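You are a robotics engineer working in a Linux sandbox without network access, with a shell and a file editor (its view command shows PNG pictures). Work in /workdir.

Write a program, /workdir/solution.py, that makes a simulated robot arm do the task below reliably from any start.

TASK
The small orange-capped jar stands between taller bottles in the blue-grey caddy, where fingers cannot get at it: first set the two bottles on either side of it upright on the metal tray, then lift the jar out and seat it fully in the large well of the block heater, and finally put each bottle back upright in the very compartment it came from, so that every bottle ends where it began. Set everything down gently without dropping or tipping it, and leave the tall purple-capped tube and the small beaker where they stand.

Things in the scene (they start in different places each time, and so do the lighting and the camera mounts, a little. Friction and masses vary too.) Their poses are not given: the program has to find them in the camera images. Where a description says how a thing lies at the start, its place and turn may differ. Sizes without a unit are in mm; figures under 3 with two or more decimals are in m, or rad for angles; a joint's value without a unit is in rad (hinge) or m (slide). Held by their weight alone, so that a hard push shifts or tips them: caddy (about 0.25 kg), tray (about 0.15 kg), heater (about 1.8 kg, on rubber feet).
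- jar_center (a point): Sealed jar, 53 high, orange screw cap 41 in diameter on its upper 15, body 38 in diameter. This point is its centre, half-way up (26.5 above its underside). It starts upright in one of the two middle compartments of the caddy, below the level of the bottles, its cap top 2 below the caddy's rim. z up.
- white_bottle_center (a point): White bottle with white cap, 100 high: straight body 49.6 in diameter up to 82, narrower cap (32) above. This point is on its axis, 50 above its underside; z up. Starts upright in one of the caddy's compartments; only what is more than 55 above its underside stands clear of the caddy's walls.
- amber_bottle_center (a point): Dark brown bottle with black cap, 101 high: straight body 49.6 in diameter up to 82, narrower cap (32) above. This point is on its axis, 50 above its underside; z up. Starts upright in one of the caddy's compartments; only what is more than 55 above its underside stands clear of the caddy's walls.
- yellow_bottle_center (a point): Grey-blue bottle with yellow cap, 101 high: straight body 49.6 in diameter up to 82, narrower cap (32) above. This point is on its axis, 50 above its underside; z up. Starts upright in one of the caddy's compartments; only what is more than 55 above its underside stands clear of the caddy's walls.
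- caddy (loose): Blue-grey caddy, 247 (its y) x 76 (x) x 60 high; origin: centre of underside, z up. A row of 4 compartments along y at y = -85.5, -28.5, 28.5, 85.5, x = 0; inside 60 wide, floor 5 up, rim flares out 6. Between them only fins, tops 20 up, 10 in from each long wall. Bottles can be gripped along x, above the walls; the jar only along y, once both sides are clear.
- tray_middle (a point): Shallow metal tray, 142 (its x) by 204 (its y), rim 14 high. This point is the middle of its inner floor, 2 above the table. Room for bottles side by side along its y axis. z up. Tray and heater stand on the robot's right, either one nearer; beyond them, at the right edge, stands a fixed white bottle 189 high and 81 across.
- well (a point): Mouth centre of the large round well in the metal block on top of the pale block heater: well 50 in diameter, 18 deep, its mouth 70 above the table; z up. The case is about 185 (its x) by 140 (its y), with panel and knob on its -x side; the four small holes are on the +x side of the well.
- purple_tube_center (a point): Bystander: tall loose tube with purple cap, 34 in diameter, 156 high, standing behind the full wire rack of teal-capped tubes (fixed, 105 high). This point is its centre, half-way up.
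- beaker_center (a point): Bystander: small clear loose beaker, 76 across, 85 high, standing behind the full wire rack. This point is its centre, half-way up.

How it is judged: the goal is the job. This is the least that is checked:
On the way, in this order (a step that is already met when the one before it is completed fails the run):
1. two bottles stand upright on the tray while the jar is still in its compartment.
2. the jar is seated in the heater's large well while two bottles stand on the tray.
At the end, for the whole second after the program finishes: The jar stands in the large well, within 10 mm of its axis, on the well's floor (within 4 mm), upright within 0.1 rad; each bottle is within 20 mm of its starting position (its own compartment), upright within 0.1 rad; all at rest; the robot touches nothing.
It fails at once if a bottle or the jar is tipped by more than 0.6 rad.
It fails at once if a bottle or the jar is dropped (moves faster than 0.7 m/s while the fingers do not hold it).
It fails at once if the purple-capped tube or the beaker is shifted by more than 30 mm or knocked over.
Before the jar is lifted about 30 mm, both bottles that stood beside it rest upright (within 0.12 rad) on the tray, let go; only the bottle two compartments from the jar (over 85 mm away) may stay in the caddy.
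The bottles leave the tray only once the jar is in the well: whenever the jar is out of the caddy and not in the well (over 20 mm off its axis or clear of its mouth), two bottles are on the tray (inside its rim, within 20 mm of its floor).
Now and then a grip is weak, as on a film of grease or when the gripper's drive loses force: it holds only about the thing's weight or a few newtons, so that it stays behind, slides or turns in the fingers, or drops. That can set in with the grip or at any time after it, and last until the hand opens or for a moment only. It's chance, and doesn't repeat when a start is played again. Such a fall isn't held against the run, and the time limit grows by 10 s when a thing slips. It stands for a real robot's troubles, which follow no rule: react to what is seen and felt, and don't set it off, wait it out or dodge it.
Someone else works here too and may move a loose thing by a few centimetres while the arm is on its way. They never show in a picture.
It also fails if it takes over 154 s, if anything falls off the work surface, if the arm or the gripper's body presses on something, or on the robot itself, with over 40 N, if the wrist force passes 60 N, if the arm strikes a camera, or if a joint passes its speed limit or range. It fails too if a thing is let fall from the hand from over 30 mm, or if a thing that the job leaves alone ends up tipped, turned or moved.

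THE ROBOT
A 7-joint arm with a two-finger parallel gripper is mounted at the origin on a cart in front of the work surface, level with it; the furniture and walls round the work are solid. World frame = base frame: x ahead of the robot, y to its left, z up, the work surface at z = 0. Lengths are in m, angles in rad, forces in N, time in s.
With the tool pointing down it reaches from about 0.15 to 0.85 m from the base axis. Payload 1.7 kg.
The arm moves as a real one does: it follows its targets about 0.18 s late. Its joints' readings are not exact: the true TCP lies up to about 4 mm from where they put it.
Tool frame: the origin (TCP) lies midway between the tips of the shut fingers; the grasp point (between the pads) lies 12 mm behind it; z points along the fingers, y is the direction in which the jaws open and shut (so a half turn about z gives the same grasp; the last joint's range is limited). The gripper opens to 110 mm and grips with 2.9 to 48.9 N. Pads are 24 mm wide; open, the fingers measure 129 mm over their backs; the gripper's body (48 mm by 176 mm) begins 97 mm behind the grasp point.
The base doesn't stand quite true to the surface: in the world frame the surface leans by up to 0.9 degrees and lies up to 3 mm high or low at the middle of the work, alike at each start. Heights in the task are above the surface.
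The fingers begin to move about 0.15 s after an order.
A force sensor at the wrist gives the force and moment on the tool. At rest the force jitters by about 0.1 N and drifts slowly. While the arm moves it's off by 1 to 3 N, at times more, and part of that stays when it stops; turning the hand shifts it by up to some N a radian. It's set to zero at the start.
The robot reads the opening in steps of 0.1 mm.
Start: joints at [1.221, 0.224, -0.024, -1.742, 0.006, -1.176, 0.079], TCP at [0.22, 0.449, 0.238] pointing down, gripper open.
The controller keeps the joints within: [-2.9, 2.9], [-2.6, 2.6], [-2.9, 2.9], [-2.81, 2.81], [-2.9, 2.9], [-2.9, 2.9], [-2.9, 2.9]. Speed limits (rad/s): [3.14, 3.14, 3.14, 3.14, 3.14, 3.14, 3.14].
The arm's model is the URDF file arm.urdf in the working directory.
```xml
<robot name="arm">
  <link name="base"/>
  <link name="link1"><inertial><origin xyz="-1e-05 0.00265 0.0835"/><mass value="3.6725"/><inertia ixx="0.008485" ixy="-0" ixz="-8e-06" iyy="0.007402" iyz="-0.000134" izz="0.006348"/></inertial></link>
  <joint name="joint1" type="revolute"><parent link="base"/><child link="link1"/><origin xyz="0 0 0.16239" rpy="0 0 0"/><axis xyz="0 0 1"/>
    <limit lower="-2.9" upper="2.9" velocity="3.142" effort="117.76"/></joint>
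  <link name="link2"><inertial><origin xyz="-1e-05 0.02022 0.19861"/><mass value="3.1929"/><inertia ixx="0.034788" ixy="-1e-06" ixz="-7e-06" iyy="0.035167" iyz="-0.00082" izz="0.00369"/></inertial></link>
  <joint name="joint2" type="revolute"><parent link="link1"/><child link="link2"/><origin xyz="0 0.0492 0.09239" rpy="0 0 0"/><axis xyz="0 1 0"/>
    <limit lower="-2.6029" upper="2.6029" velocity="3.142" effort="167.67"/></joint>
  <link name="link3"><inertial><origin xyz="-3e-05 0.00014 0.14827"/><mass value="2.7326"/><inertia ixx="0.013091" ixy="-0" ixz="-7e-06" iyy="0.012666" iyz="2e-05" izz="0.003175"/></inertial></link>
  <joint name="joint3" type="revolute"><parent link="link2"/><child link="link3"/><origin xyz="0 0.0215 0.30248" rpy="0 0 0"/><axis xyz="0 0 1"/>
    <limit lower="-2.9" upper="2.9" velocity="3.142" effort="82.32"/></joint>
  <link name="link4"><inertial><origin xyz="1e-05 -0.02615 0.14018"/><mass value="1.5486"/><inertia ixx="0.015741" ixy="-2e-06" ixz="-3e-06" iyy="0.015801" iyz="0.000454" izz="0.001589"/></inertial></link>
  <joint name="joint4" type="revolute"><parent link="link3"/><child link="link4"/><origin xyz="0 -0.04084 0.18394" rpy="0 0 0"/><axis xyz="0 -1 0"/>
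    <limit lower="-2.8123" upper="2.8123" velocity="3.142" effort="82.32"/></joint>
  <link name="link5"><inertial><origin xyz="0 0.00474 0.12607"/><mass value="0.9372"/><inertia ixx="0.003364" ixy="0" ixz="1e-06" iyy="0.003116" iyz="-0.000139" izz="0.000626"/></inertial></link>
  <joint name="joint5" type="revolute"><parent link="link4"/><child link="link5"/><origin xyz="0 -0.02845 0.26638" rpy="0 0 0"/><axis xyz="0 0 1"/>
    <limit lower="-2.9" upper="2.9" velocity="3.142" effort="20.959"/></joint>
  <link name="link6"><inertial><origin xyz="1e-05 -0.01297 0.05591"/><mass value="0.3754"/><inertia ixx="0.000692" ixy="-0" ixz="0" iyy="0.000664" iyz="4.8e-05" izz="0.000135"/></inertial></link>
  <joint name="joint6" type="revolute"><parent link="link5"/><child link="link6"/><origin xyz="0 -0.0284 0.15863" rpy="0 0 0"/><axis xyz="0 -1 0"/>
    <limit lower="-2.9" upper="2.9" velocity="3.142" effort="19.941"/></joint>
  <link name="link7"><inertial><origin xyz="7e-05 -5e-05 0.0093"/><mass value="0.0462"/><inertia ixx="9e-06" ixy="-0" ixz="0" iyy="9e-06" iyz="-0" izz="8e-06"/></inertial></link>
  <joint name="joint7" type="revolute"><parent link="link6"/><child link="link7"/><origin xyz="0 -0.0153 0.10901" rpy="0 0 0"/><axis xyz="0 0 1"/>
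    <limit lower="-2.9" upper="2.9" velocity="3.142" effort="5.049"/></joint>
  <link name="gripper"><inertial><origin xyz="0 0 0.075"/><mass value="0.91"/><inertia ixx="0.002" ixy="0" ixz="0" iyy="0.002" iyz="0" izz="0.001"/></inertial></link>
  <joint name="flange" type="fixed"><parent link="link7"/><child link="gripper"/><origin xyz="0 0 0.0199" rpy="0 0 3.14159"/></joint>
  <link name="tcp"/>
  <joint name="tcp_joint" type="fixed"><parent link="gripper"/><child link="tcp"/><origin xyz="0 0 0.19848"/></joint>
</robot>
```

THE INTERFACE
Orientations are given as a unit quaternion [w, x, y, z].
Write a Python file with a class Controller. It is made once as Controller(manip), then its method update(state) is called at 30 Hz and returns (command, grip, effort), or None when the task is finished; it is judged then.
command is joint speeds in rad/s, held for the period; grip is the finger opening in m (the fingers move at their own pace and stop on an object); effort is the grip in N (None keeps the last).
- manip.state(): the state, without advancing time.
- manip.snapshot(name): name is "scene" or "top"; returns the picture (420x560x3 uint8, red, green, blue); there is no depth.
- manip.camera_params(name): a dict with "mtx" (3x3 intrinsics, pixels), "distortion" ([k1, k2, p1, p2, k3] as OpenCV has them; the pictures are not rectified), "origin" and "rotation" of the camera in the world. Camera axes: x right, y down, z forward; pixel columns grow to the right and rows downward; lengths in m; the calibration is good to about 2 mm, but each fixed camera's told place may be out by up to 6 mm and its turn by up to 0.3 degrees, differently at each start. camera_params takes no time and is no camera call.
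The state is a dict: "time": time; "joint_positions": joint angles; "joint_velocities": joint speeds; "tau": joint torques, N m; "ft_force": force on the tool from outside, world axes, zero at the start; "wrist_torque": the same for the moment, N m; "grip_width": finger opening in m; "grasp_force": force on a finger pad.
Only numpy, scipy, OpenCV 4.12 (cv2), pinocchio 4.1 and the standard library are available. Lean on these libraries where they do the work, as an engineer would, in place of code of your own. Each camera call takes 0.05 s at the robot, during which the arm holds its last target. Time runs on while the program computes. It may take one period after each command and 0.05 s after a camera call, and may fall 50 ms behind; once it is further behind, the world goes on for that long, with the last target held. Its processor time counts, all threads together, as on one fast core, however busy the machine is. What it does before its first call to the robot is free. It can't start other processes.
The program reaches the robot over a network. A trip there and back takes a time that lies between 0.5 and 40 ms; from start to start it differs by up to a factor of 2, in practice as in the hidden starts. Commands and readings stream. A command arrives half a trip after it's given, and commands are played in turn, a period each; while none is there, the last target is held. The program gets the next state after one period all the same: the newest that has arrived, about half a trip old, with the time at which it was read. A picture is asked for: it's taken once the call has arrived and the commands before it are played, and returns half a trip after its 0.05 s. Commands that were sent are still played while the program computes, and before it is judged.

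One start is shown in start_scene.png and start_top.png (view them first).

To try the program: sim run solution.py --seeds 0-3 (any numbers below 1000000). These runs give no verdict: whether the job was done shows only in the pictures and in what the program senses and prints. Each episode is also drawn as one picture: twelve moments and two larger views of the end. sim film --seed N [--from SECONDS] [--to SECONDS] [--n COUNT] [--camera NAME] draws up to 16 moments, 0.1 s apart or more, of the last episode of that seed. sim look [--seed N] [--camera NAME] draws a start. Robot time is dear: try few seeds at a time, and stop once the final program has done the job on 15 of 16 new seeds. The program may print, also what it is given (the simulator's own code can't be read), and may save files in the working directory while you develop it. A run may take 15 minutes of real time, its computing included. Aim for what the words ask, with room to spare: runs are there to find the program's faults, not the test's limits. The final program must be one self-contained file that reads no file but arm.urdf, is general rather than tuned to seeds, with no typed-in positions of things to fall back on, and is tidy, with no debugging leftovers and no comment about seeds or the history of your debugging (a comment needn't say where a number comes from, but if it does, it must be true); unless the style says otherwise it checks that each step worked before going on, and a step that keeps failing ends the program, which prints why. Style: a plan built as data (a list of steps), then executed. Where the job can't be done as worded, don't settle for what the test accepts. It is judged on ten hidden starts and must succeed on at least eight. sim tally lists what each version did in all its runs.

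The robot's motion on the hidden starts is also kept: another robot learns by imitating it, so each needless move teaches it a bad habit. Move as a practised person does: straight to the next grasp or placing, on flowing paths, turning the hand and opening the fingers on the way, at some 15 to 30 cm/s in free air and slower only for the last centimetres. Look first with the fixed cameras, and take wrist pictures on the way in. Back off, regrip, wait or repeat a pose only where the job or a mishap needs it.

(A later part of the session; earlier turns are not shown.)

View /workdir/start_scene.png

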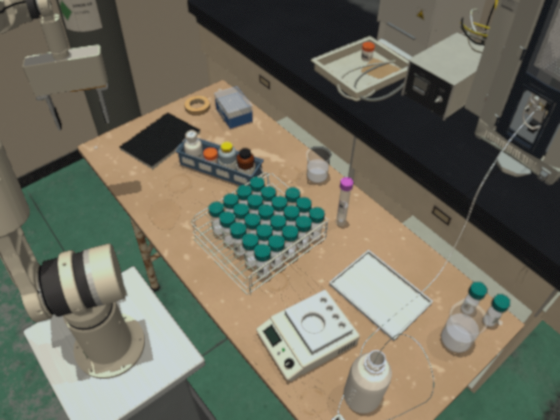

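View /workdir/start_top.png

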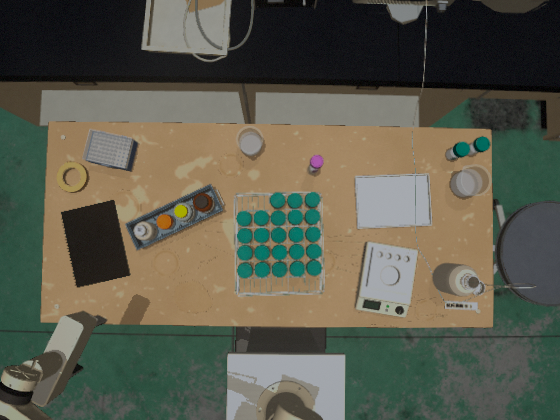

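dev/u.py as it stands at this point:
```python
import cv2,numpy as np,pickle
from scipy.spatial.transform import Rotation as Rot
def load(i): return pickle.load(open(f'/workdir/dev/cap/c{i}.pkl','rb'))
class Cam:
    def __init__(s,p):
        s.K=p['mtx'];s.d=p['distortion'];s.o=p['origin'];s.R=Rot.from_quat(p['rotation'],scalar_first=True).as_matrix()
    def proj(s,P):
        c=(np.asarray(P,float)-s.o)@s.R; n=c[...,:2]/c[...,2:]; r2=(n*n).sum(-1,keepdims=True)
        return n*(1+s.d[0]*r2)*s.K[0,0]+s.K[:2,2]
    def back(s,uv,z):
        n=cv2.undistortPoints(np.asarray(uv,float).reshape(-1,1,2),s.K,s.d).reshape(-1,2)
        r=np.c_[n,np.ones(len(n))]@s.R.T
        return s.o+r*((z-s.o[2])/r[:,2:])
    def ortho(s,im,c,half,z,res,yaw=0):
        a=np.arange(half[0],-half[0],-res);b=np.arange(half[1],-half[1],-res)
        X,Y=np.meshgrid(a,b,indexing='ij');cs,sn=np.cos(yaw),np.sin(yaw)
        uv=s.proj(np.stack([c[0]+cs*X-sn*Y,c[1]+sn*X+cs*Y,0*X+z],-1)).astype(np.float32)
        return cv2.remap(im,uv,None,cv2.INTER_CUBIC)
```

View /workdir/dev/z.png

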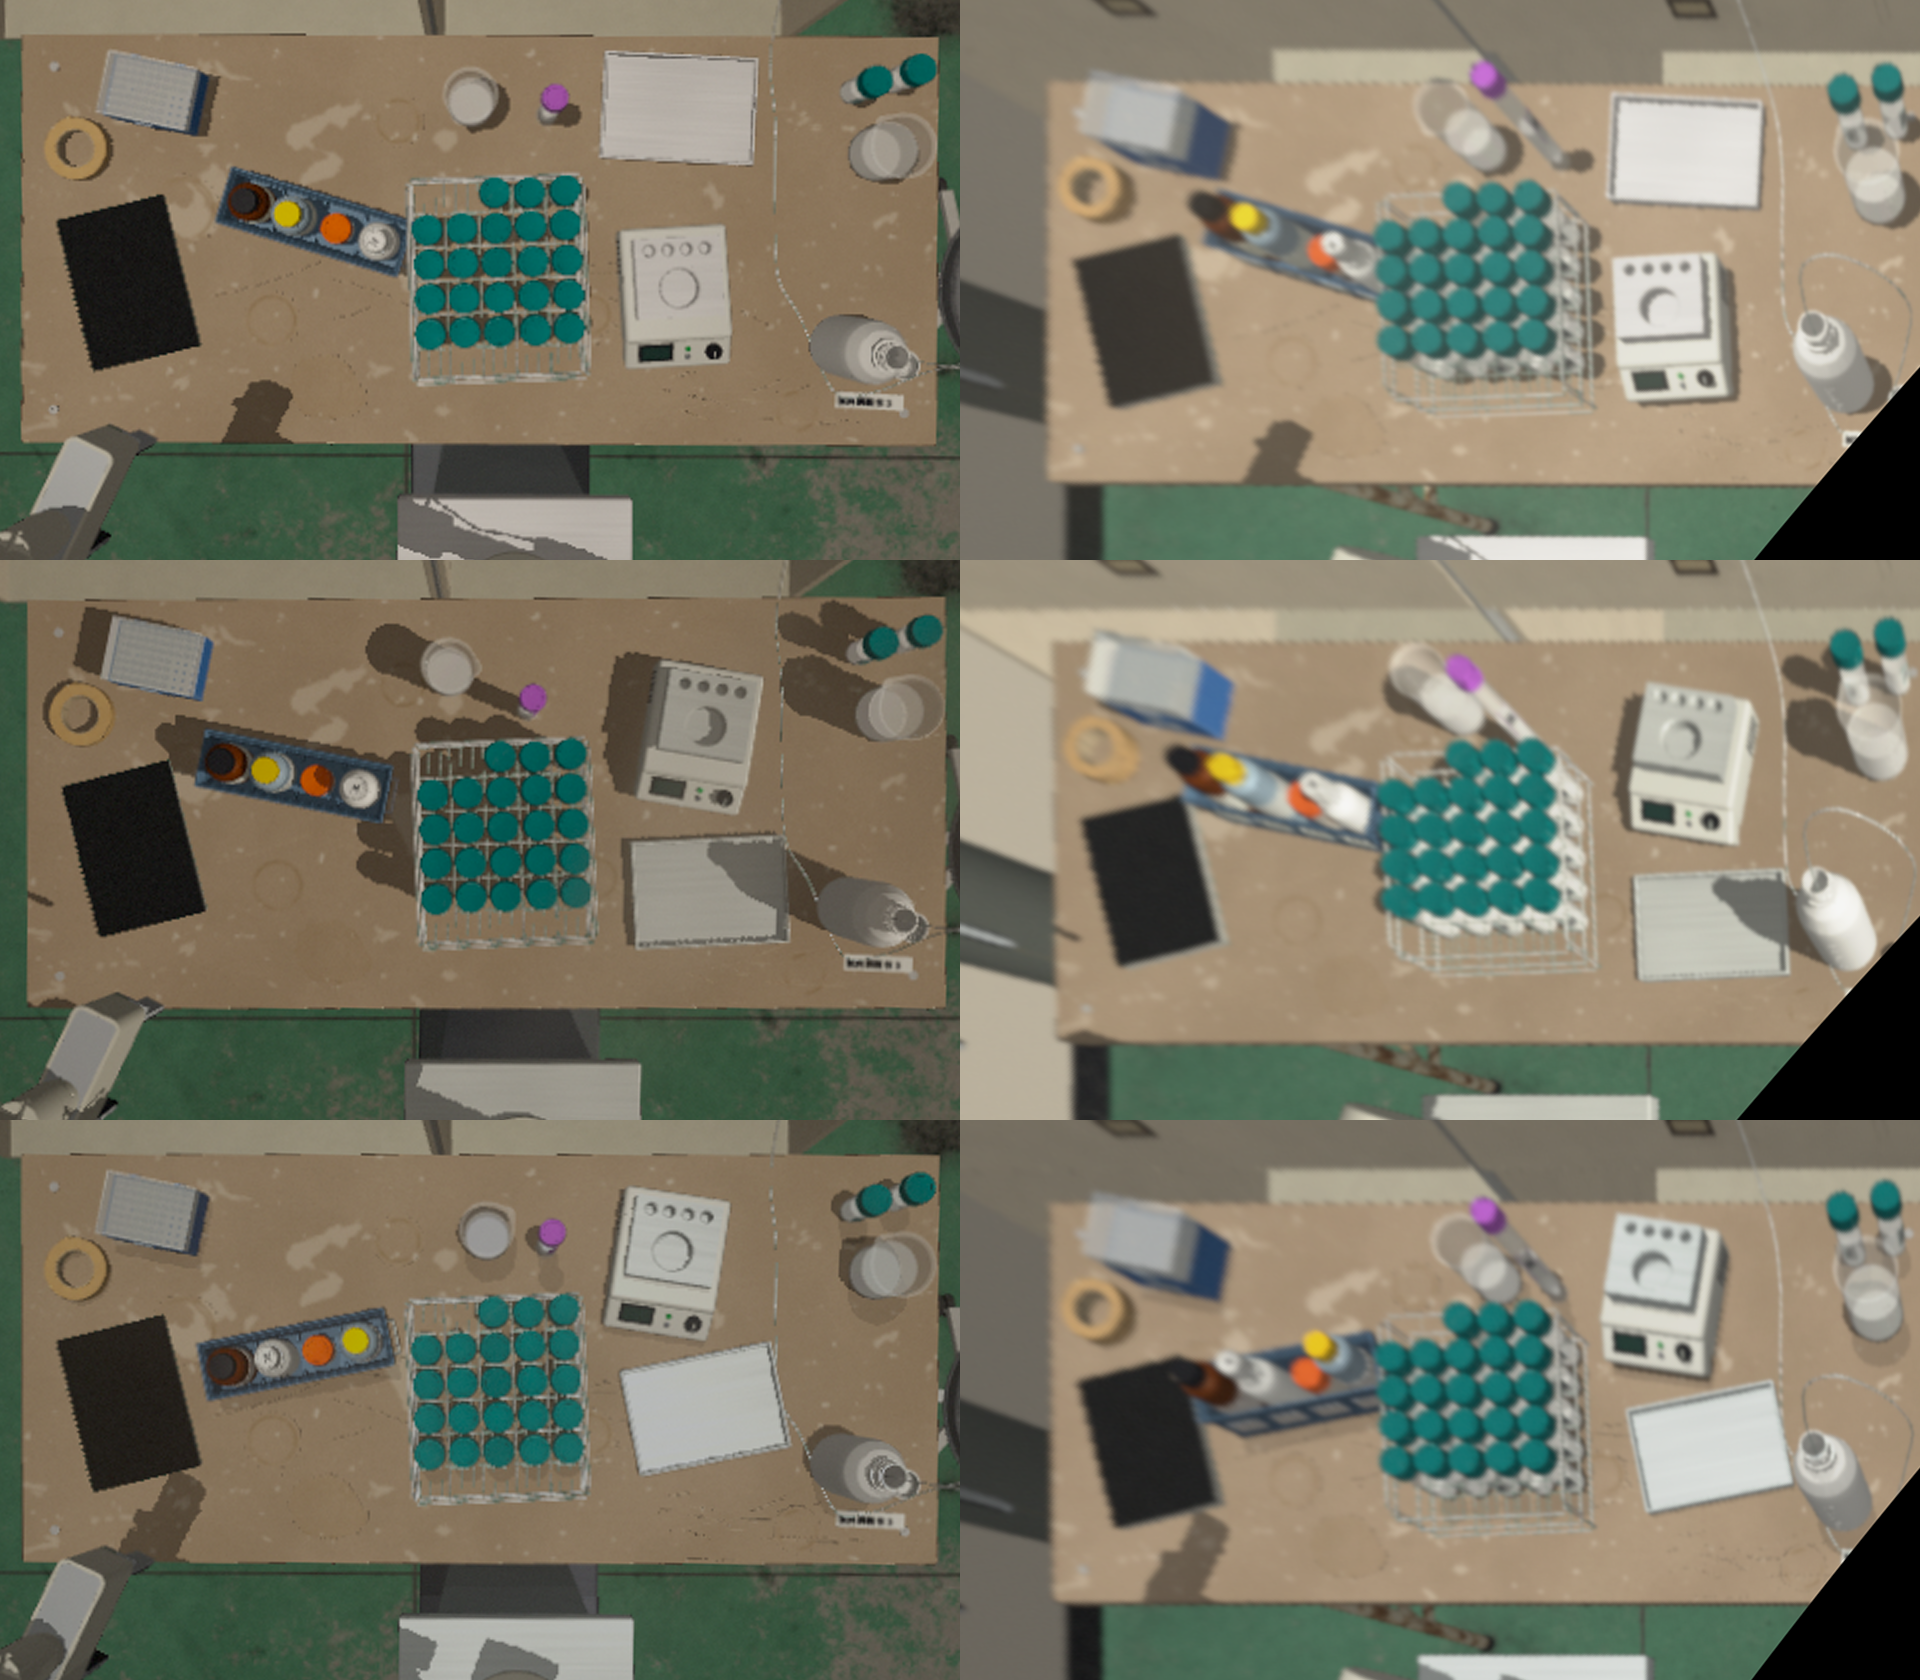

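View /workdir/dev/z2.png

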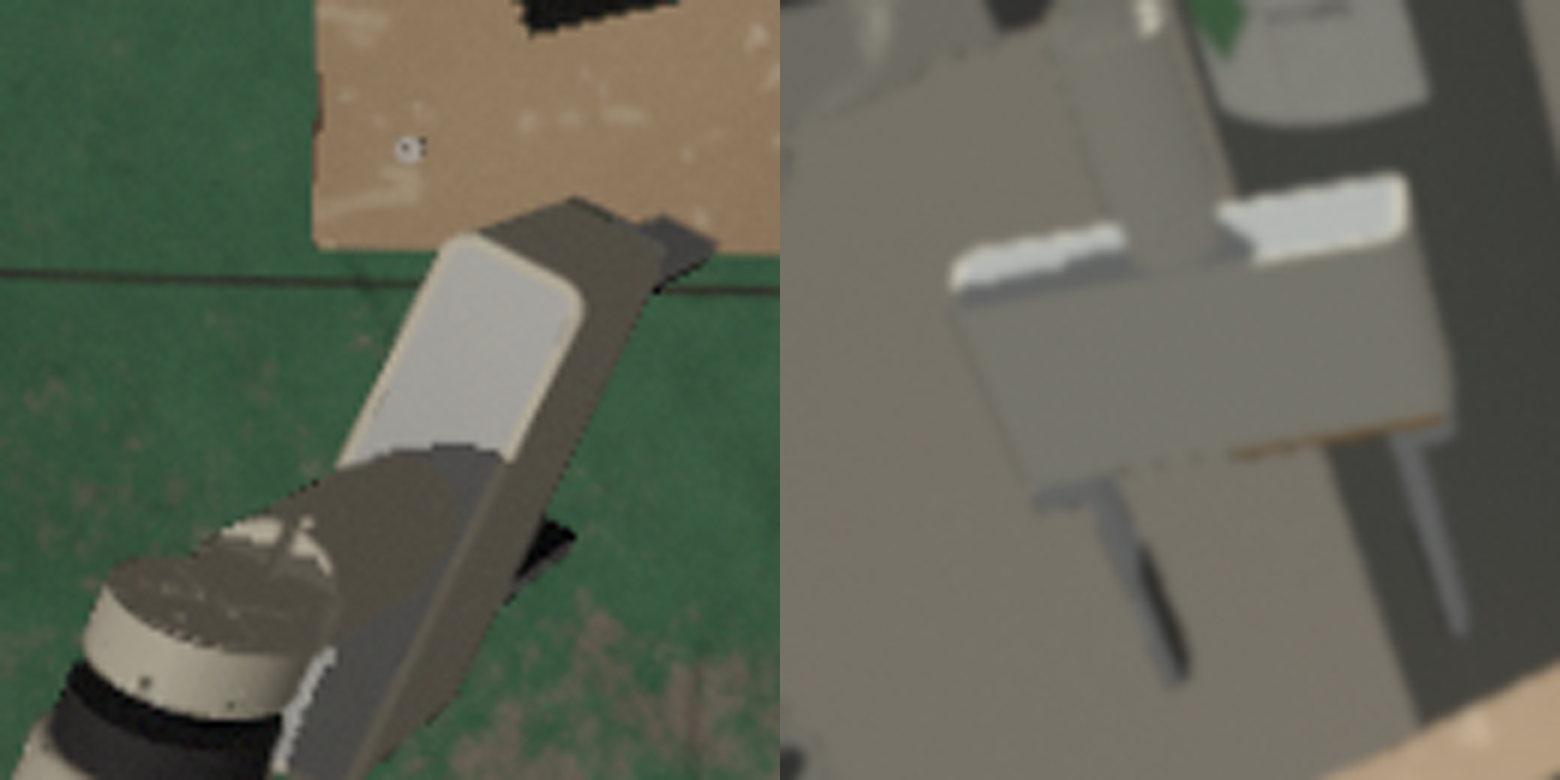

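```bash
cd /workdir/dev; cat >> u.py <<'E'
import pinocchio as pin
M=pin.buildModelFromUrdf('/workdir/arm.urdf');Dt=M.createData();F=M.getFrameId('tcp')
def fk(q):
    pin.framesForwardKinematics(M,Dt,q);return Dt.oMf[F].translation.copy(),Dt.oMf[F].rotation.copy()
E
cat > t1.py <<'E'
from u import *
# average many starts, each warped into one nominal camera
D=[load(i) for i in range(24)]
p,R=fk(D[0]['state']['joint_positions']);print(p,R)
out=[]
for c in ('top','scene'):
    acc=[]
    for d in D:
        cam=Cam(d[c+'_p'])
        yaw=np.arctan2(R[1,1],R[0,1])
        acc.append(cam.ortho(d[c][0],p[:2],(0.14,0.14),p[2]+0.185,0.0004,yaw).astype(float))
    a=np.mean(acc,0).astype(np.uint8).copy()
    cv2.rectangle(a,(350-60,350-220),(350+60,350+220),(255,0,0),1)
    out.append(a)
acc=[]
for d in D:
    cam=Cam(d['scene_p']); s=np.sign((cam.o-p)@R[:,0])
    Y,Z=np.meshgrid(np.arange(-.14,.14,.0004),np.arange(-.25,.03,.0004)[:700])
    acc.append(cv2.remap(d['scene'][0],cam.proj(p+s*.024*R[:,0]+Y[...,None]*R[:,1]+Z[...,None]*R[:,2]).astype(np.float32),None,cv2.INTER_CUBIC))
a=np.mean(acc,0).astype(np.uint8)[:700,:700].copy();cv2.rectangle(a,(350-220,int((.25-.185)/.0004)),(350+220,int((.25-.109)/.0004)),(255,0,0),1)
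cv2.imwrite('z.png',np.hstack([o[:700,:700] for o in out]+[a])[...,::-1])
E
python3 t1.py
```

View /workdir/dev/z.png

```text
[0.21957442 0.44911539 0.23812035] [[ 4.39305925e-01  8.98337444e-01 -3.75047994e-04]
 [ 8.98337096e-01 -4.39306085e-01 -7.90554998e-04]
 [-8.74946022e-04  1.03759691e-05 -9.99999617e-01]]
```

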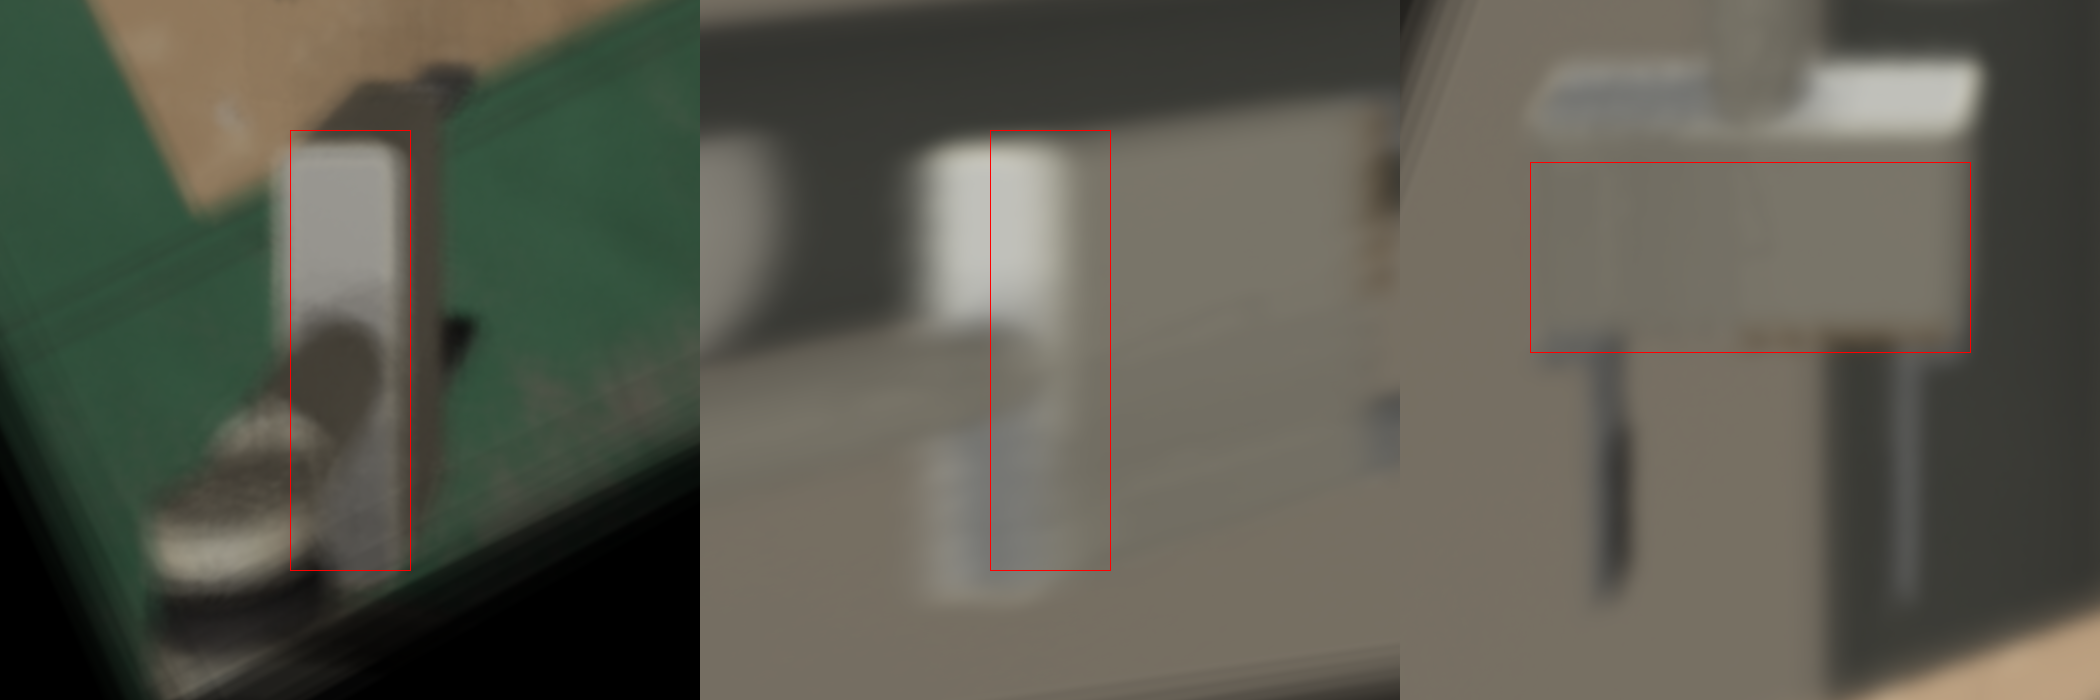

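```bash
cd /workdir/dev; cat > t2.py <<'E'
from u import *
from scipy import ndimage as ndi
D=[load(i) for i in range(24)]
H=[];C=[];T=[];vis=[]
for d in D:
    cam=Cam(d['top_p']); res=.002
    o=cam.ortho(d['top'][0],(0.52,0.05),(0.26,0.55),0.04,res).astype(np.float32)
    t=np.median(o.reshape(-1,3),0); r=o/t
    b=np.log((r[...,2]+.05)/(r[...,0]+.05)); g=np.log((r[...,1]+.05)/(r[...,0]+.05))
    m=((b>.22)&(g-b*.5<.3)).astype(np.uint8)
    m=ndi.binary_fill_holes(m).astype(np.uint8)
    m=cv2.morphologyEx(m,cv2.MORPH_OPEN,cv2.getStructuringElement(cv2.MORPH_ELLIPSE,(21,21)))
    vis.append(np.dstack([np.clip(b*200+50,0,255),np.clip(b*200+50,0,255),m*200]).astype(np.uint8))
    print(t)
cv2.imwrite('z.png',np.vstack([np.hstack(vis[i*4:i*4+4]) for i in range(6)]))
E
python3 t2.py | head -30
```

View /workdir/dev/z.png

```text
[141. 119.  94.]
[140. 115.  83.]
[148. 125.  96.]
[139. 118.  94.]
[158. 135. 105.]
[158. 131.  98.]
[135. 115.  93.]
[130. 109.  85.]
[150. 127.  99.]
[162. 133.  96.]
[147. 122.  94.]
[141. 119.  94.]
[147. 126. 101.]
[135. 116.  92.]
[152. 126.  98.]
[156. 132. 104.]
[154. 131. 102.]
[131. 105.  75.]
[140. 117.  89.]
[140. 117.  91.]
[145. 124.  99.]
[130. 109.  85.]
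[163. 136. 105.]
[129. 105.  77.]
```

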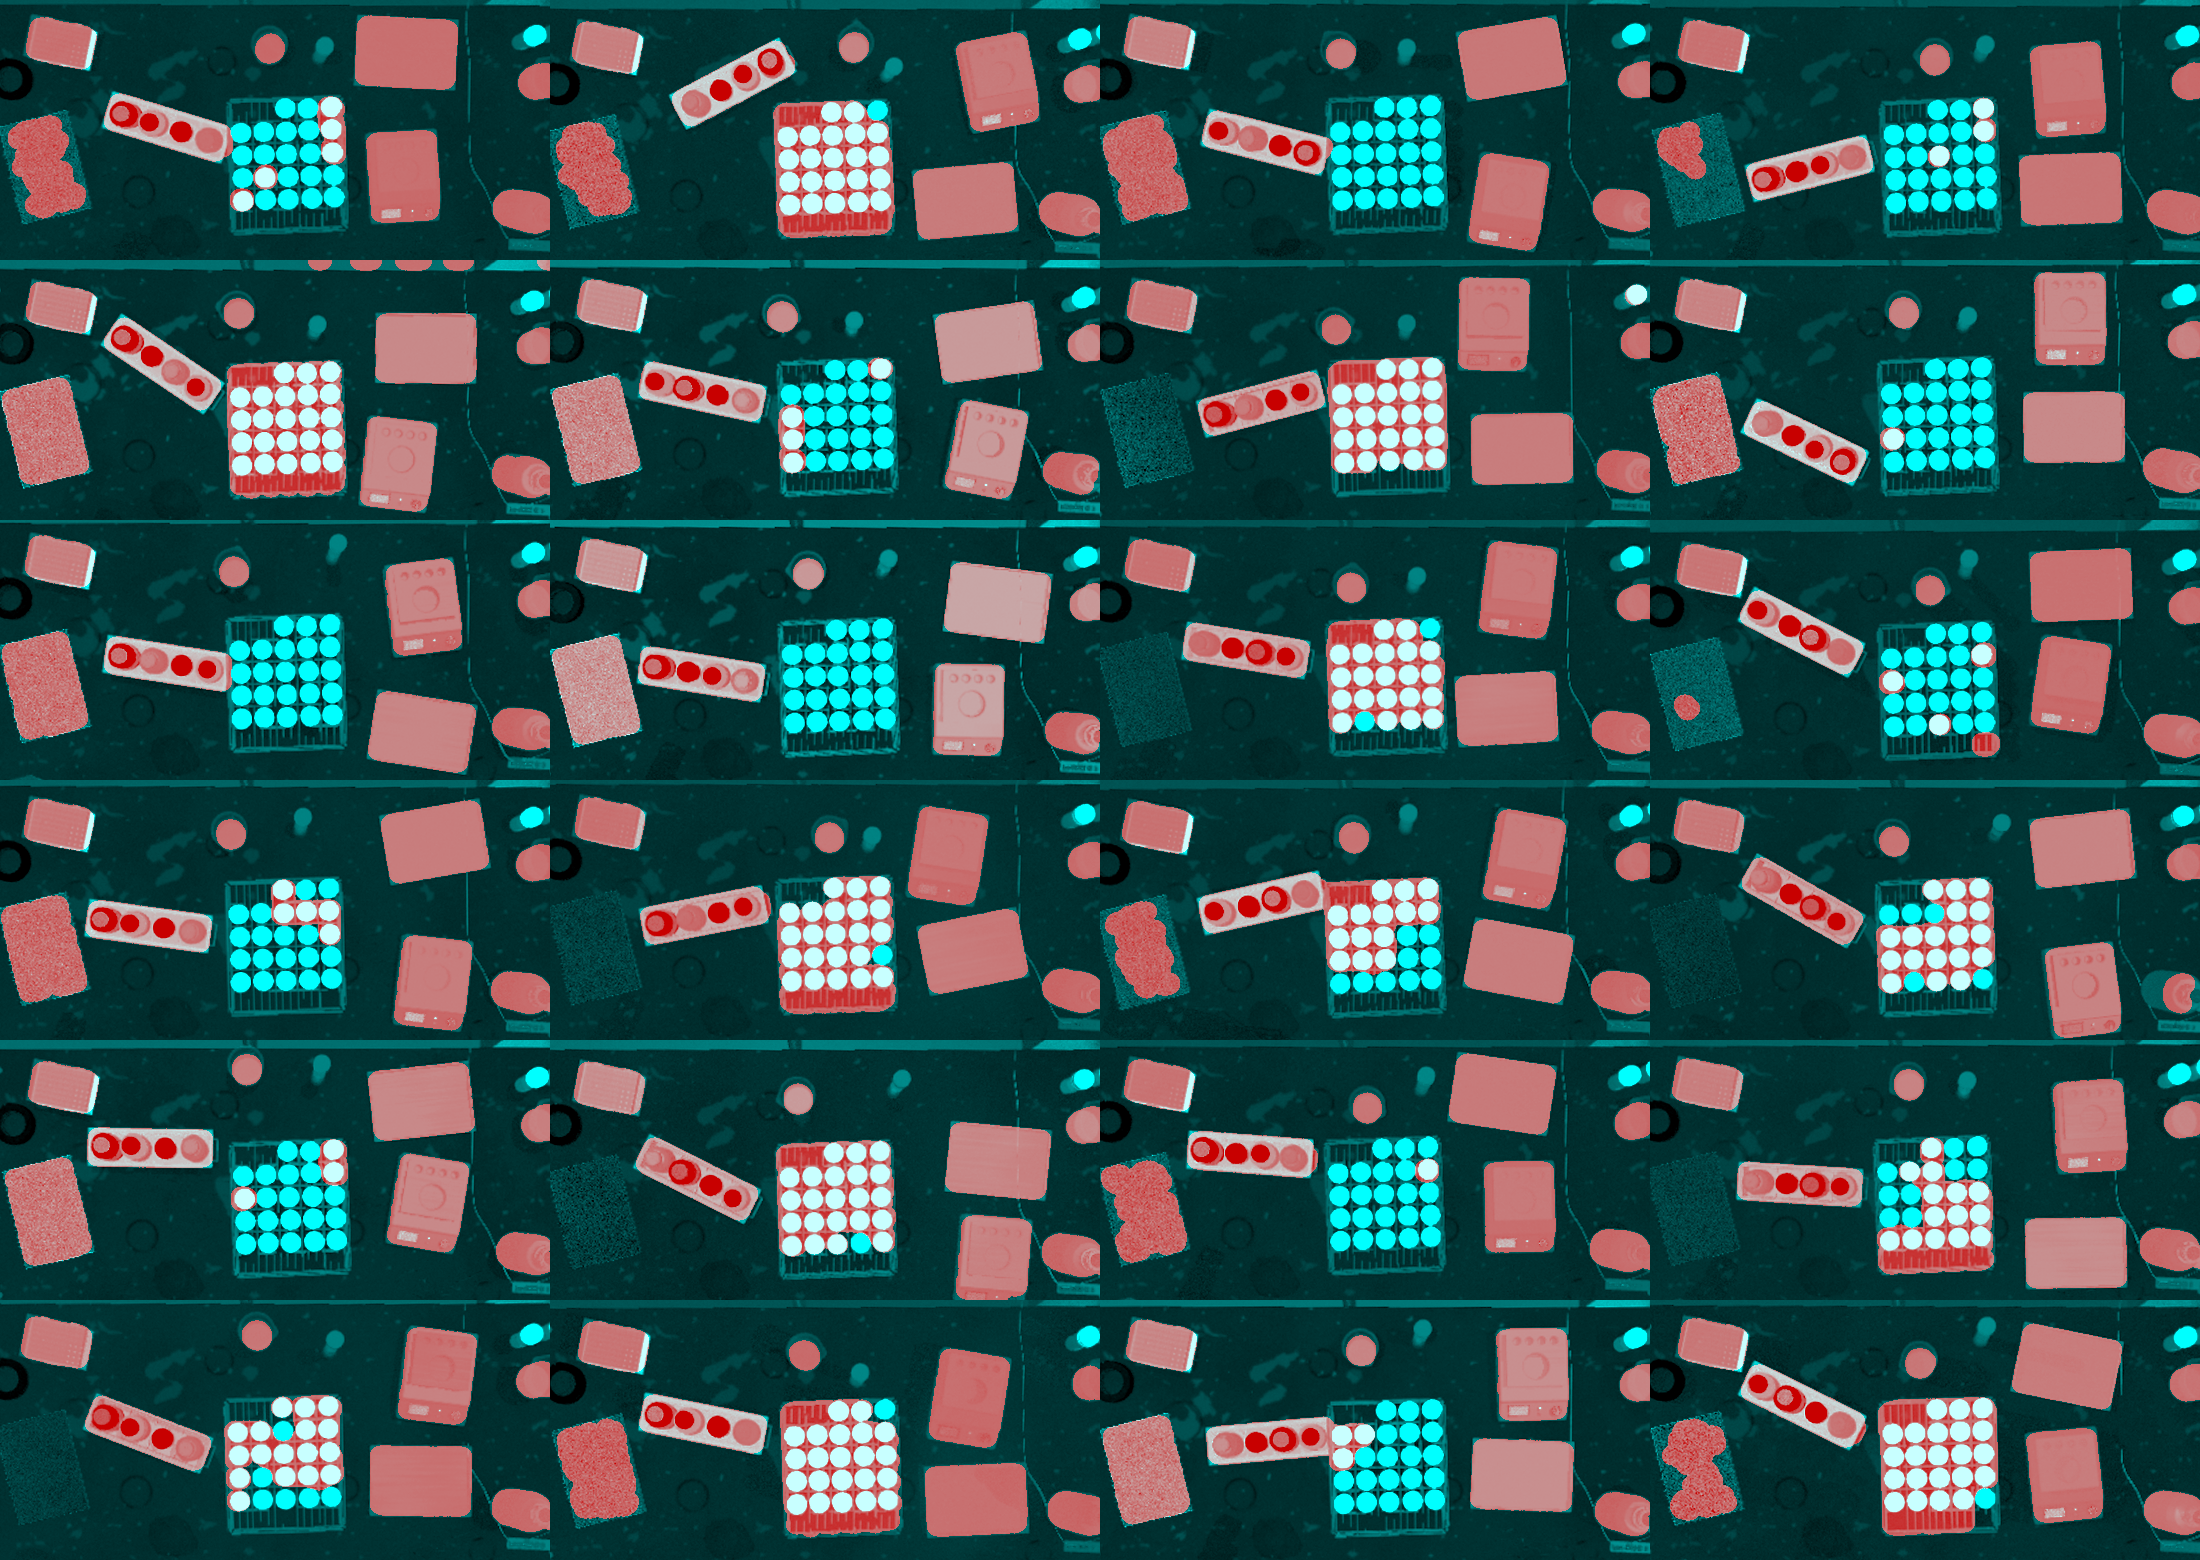

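```bash
cd /workdir/dev; cat > t3.py <<'E'
from u import *
from scipy import ndimage as ndi
from scipy.optimize import minimize
D=[load(i) for i in range(24)]
out={}
def rects(d):
    cam=Cam(d['top_p']); res=.002
    o=cam.ortho(d['top'][0],(0.52,0.05),(0.28,0.55),0.04,res).astype(np.float32)
    t=np.median(o.reshape(-1,3),0); r=o/t
    b=np.log((r[...,2]+.05)/(r[...,0]+.05))
    m=cv2.morphologyEx(((b>.2)).astype(np.uint8),cv2.MORPH_OPEN,np.ones((9,9)))
    R=[]
    for c in cv2.findContours(m,cv2.RETR_EXTERNAL,cv2.CHAIN_APPROX_NONE)[0]:
        (u,v),(w,h),a=cv2.minAreaRect(c)
        x,y=0.8-v*res,0.6-u*res
        if y<-.1 and w*h>5000:
            a=(a+45)%90-45
            R.append((x,y,-np.radians(a),w*h))
    return sorted(R,key=lambda r:r[3])
def ring(cam,g,p):
    a=np.linspace(0,2*np.pi,60,endpoint=False);u=np.c_[np.cos(a),np.sin(a),0*a]
    s=lambda r:ndi.map_coordinates(g,cam.proj(np.r_[p,.07]+r*u).T[::-1],order=1)
    return -np.sqrt(np.abs(s(.027)-s(.0235))+1).mean()
acc={'top':[],'scene':[]};P=[]
for d in D:
    R=rects(d);h=R[0];w={}
    for c in acc:
        cam=Cam(d[c+'_p']);g=d[c][0].astype(float).mean(2)
        c0=np.array(h[:2]) if c=='top' else w['top']
        G=[c0+[i,j] for i in np.arange(-.02,.02,.002) for j in np.arange(-.02,.02,.002)]
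        p=min(G,key=lambda p:ring(cam,g,p));p=minimize(lambda x:ring(cam,g,p+x*1e-3),[0,0],method='Powell').x*1e-3+p
        w[c]=p
        acc[c].append(cam.ortho(d[c][0],p,(.125,.1),.07,.00025,h[2]).astype(float))
    print(np.round(h,3),np.round(R[1],3),((w['scene']-w['top'])*1e3).round(1));P.append((w['top'],w['scene'],h,R[1]))
pickle.dump(P,open('wells.pkl','wb'))
ims=[]
for c in acc:
    a=np.mean(acc[c],0).astype(np.uint8).copy()
    for k in range(20,1000,40): cv2.line(a,(0,k),(10 if (k-500)%200 else 30,k),(255,0,0))
    for k in range(0,800,40): cv2.line(a,(k,0),(k,10 if (k-400)%200 else 30),(255,0,0))
    cv2.circle(a,(400,500),100,(255,0,0))
    ims.append(a)
cv2.imwrite('z.png',np.hstack(ims)[...,::-1])
E
python3 t3.py
```

View /workdir/dev/z.png

```text
[ 4.280000e-01 -2.060000e-01  5.900000e-02  6.517245e+03] [ 6.750000e-01 -2.110000e-01 -5.200000e-02  7.215552e+03] [-4.8  1.2]
[ 6.170000e-01 -2.970000e-01  1.900000e-01  6.757456e+03] [ 3.790000e-01 -2.300000e-01  8.700000e-02  7.178048e+03] [ -8.5 -12.4]
[ 3.780000e-01 -2.170000e-01 -1.570000e-01  6.557498e+03] [ 6.640000e-01 -2.230000e-01  1.690000e-01  7.284061e+03] [-7.7  2.1]
[ 6.020000e-01 -2.360000e-01  8.600000e-02  6.619443e+03] [ 4.030000e-01 -2.410000e-01  3.300000e-02  7.186042e+03] [-14.4   0. ]
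[ 3.730000e-01 -1.950000e-01 -1.090000e-01  6.455091e+03] [ 6.04e-01 -2.51e-01 -0.00e+00  7.07e+03] [-1. -4.]
[ 4.010000e-01 -2.720000e-01 -2.010000e-01  6.549655e+03] [ 6.160000e-01 -2.760000e-01  1.480000e-01  7.276613e+03] [ 1.9 -5. ]
[ 6.520000e-01 -1.870000e-01 -2.000000e-02  6.550806e+03] [ 4.030e-01 -2.430e-01 -0.000e+00  7.171e+03] [-12.7   0.5]
[ 6.640e-01 -2.400e-01 -0.000e+00  6.624e+03] [ 4.470e-01 -2.470e-01 -0.000e+00  7.171e+03] [-10.2  -1.1]
[ 6.07000e-01 -2.46000e-01  1.28000e-01  6.67267e+03] [ 3.57000e-01 -2.43000e-01 -1.57000e-01  7.24091e+03] [-9.6  2.5]
[ 4.020000e-01 -2.360000e-01 -1.800000e-02  6.501451e+03] [ 6.160000e-01 -2.940000e-01 -1.280000e-01  7.349195e+03] [ 5.5 -1.2]
[ 6.410000e-01 -2.350000e-01 -1.210000e-01  6.596907e+03] [ 4.030000e-01 -2.120000e-01  5.400000e-02  7.246644e+03] [-10.4  -4. ]
[ 4.51000e-01 -2.41000e-01 -1.42000e-01  6.61416e+03] [ 6.500000e-01 -2.610000e-01  3.800000e-02  7.224661e+03] [-0.2 -2.1]
[ 3.750000e-01 -2.650000e-01 -1.130000e-01  6.517511e+03] [ 6.570000e-01 -2.690000e-01  1.680000e-01  7.269364e+03] [-0.6 -9.9]
[ 6.290000e-01 -1.940000e-01 -1.530000e-01  6.635181e+03] [ 4.380000e-01 -2.450000e-01  1.940000e-01  7.341562e+03] [-7.2 -1.7]
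[ 6.230000e-01 -2.490000e-01 -1.780000e-01  6.704523e+03] [ 4.190000e-01 -2.370000e-01 -1.820000e-01  7.299176e+03] [-13.5  -3.8]
[ 3.610000e-01 -2.670000e-01  1.240000e-01  6.343615e+03] [ 6.440000e-01 -2.640000e-01  1.110000e-01  7.190624e+03] [-0.4 -4.1]
[ 4.550000e-01 -2.550000e-01 -1.650000e-01  6.649486e+03] [ 6.580000e-01 -2.420000e-01  1.080000e-01  7.274736e+03] [2.9 7.1]
[ 3.380000e-01 -2.860000e-01 -7.400000e-02  6.552154e+03] [ 5.390000e-01 -2.950000e-01 -9.600000e-02  7.263455e+03] [ 4.1 -1.2]
[ 4.470e-01 -2.390e-01 -0.000e+00  6.461e+03] [ 6.7300e-01 -2.0400e-01 -1.4600e-01  7.1842e+03] [ -0.5 -10.5]
[ 6.090000e-01 -2.800000e-01  5.900000e-02  6.618041e+03] [ 3.550000e-01 -2.510000e-01 -0.000000e+00  7.170997e+03] [-15.9  -8.2]
[ 6.290000e-01 -2.740000e-01 -1.180000e-01  6.689018e+03] [ 4.190000e-01 -2.410000e-01 -1.300000e-02  7.169618e+03] [-13.5  -3. ]
[ 5.840000e-01 -2.370000e-01 -1.650000e-01  6.754595e+03] [ 3.810000e-01 -2.520000e-01  4.600000e-02  7.256871e+03] [1.9 3. ]
[ 6.320e-01 -2.640e-01 -0.000e+00  6.624e+03] [ 4.310000e-01 -2.430000e-01 -3.600000e-02  7.296459e+03] [-21.6  -4.5]
[ 4.31000e-01 -2.30000e-01  1.03000e-01  6.61388e+03] [ 6.480000e-01 -2.350000e-01 -1.970000e-01  7.440383e+03] [-2.7  1.8]
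```

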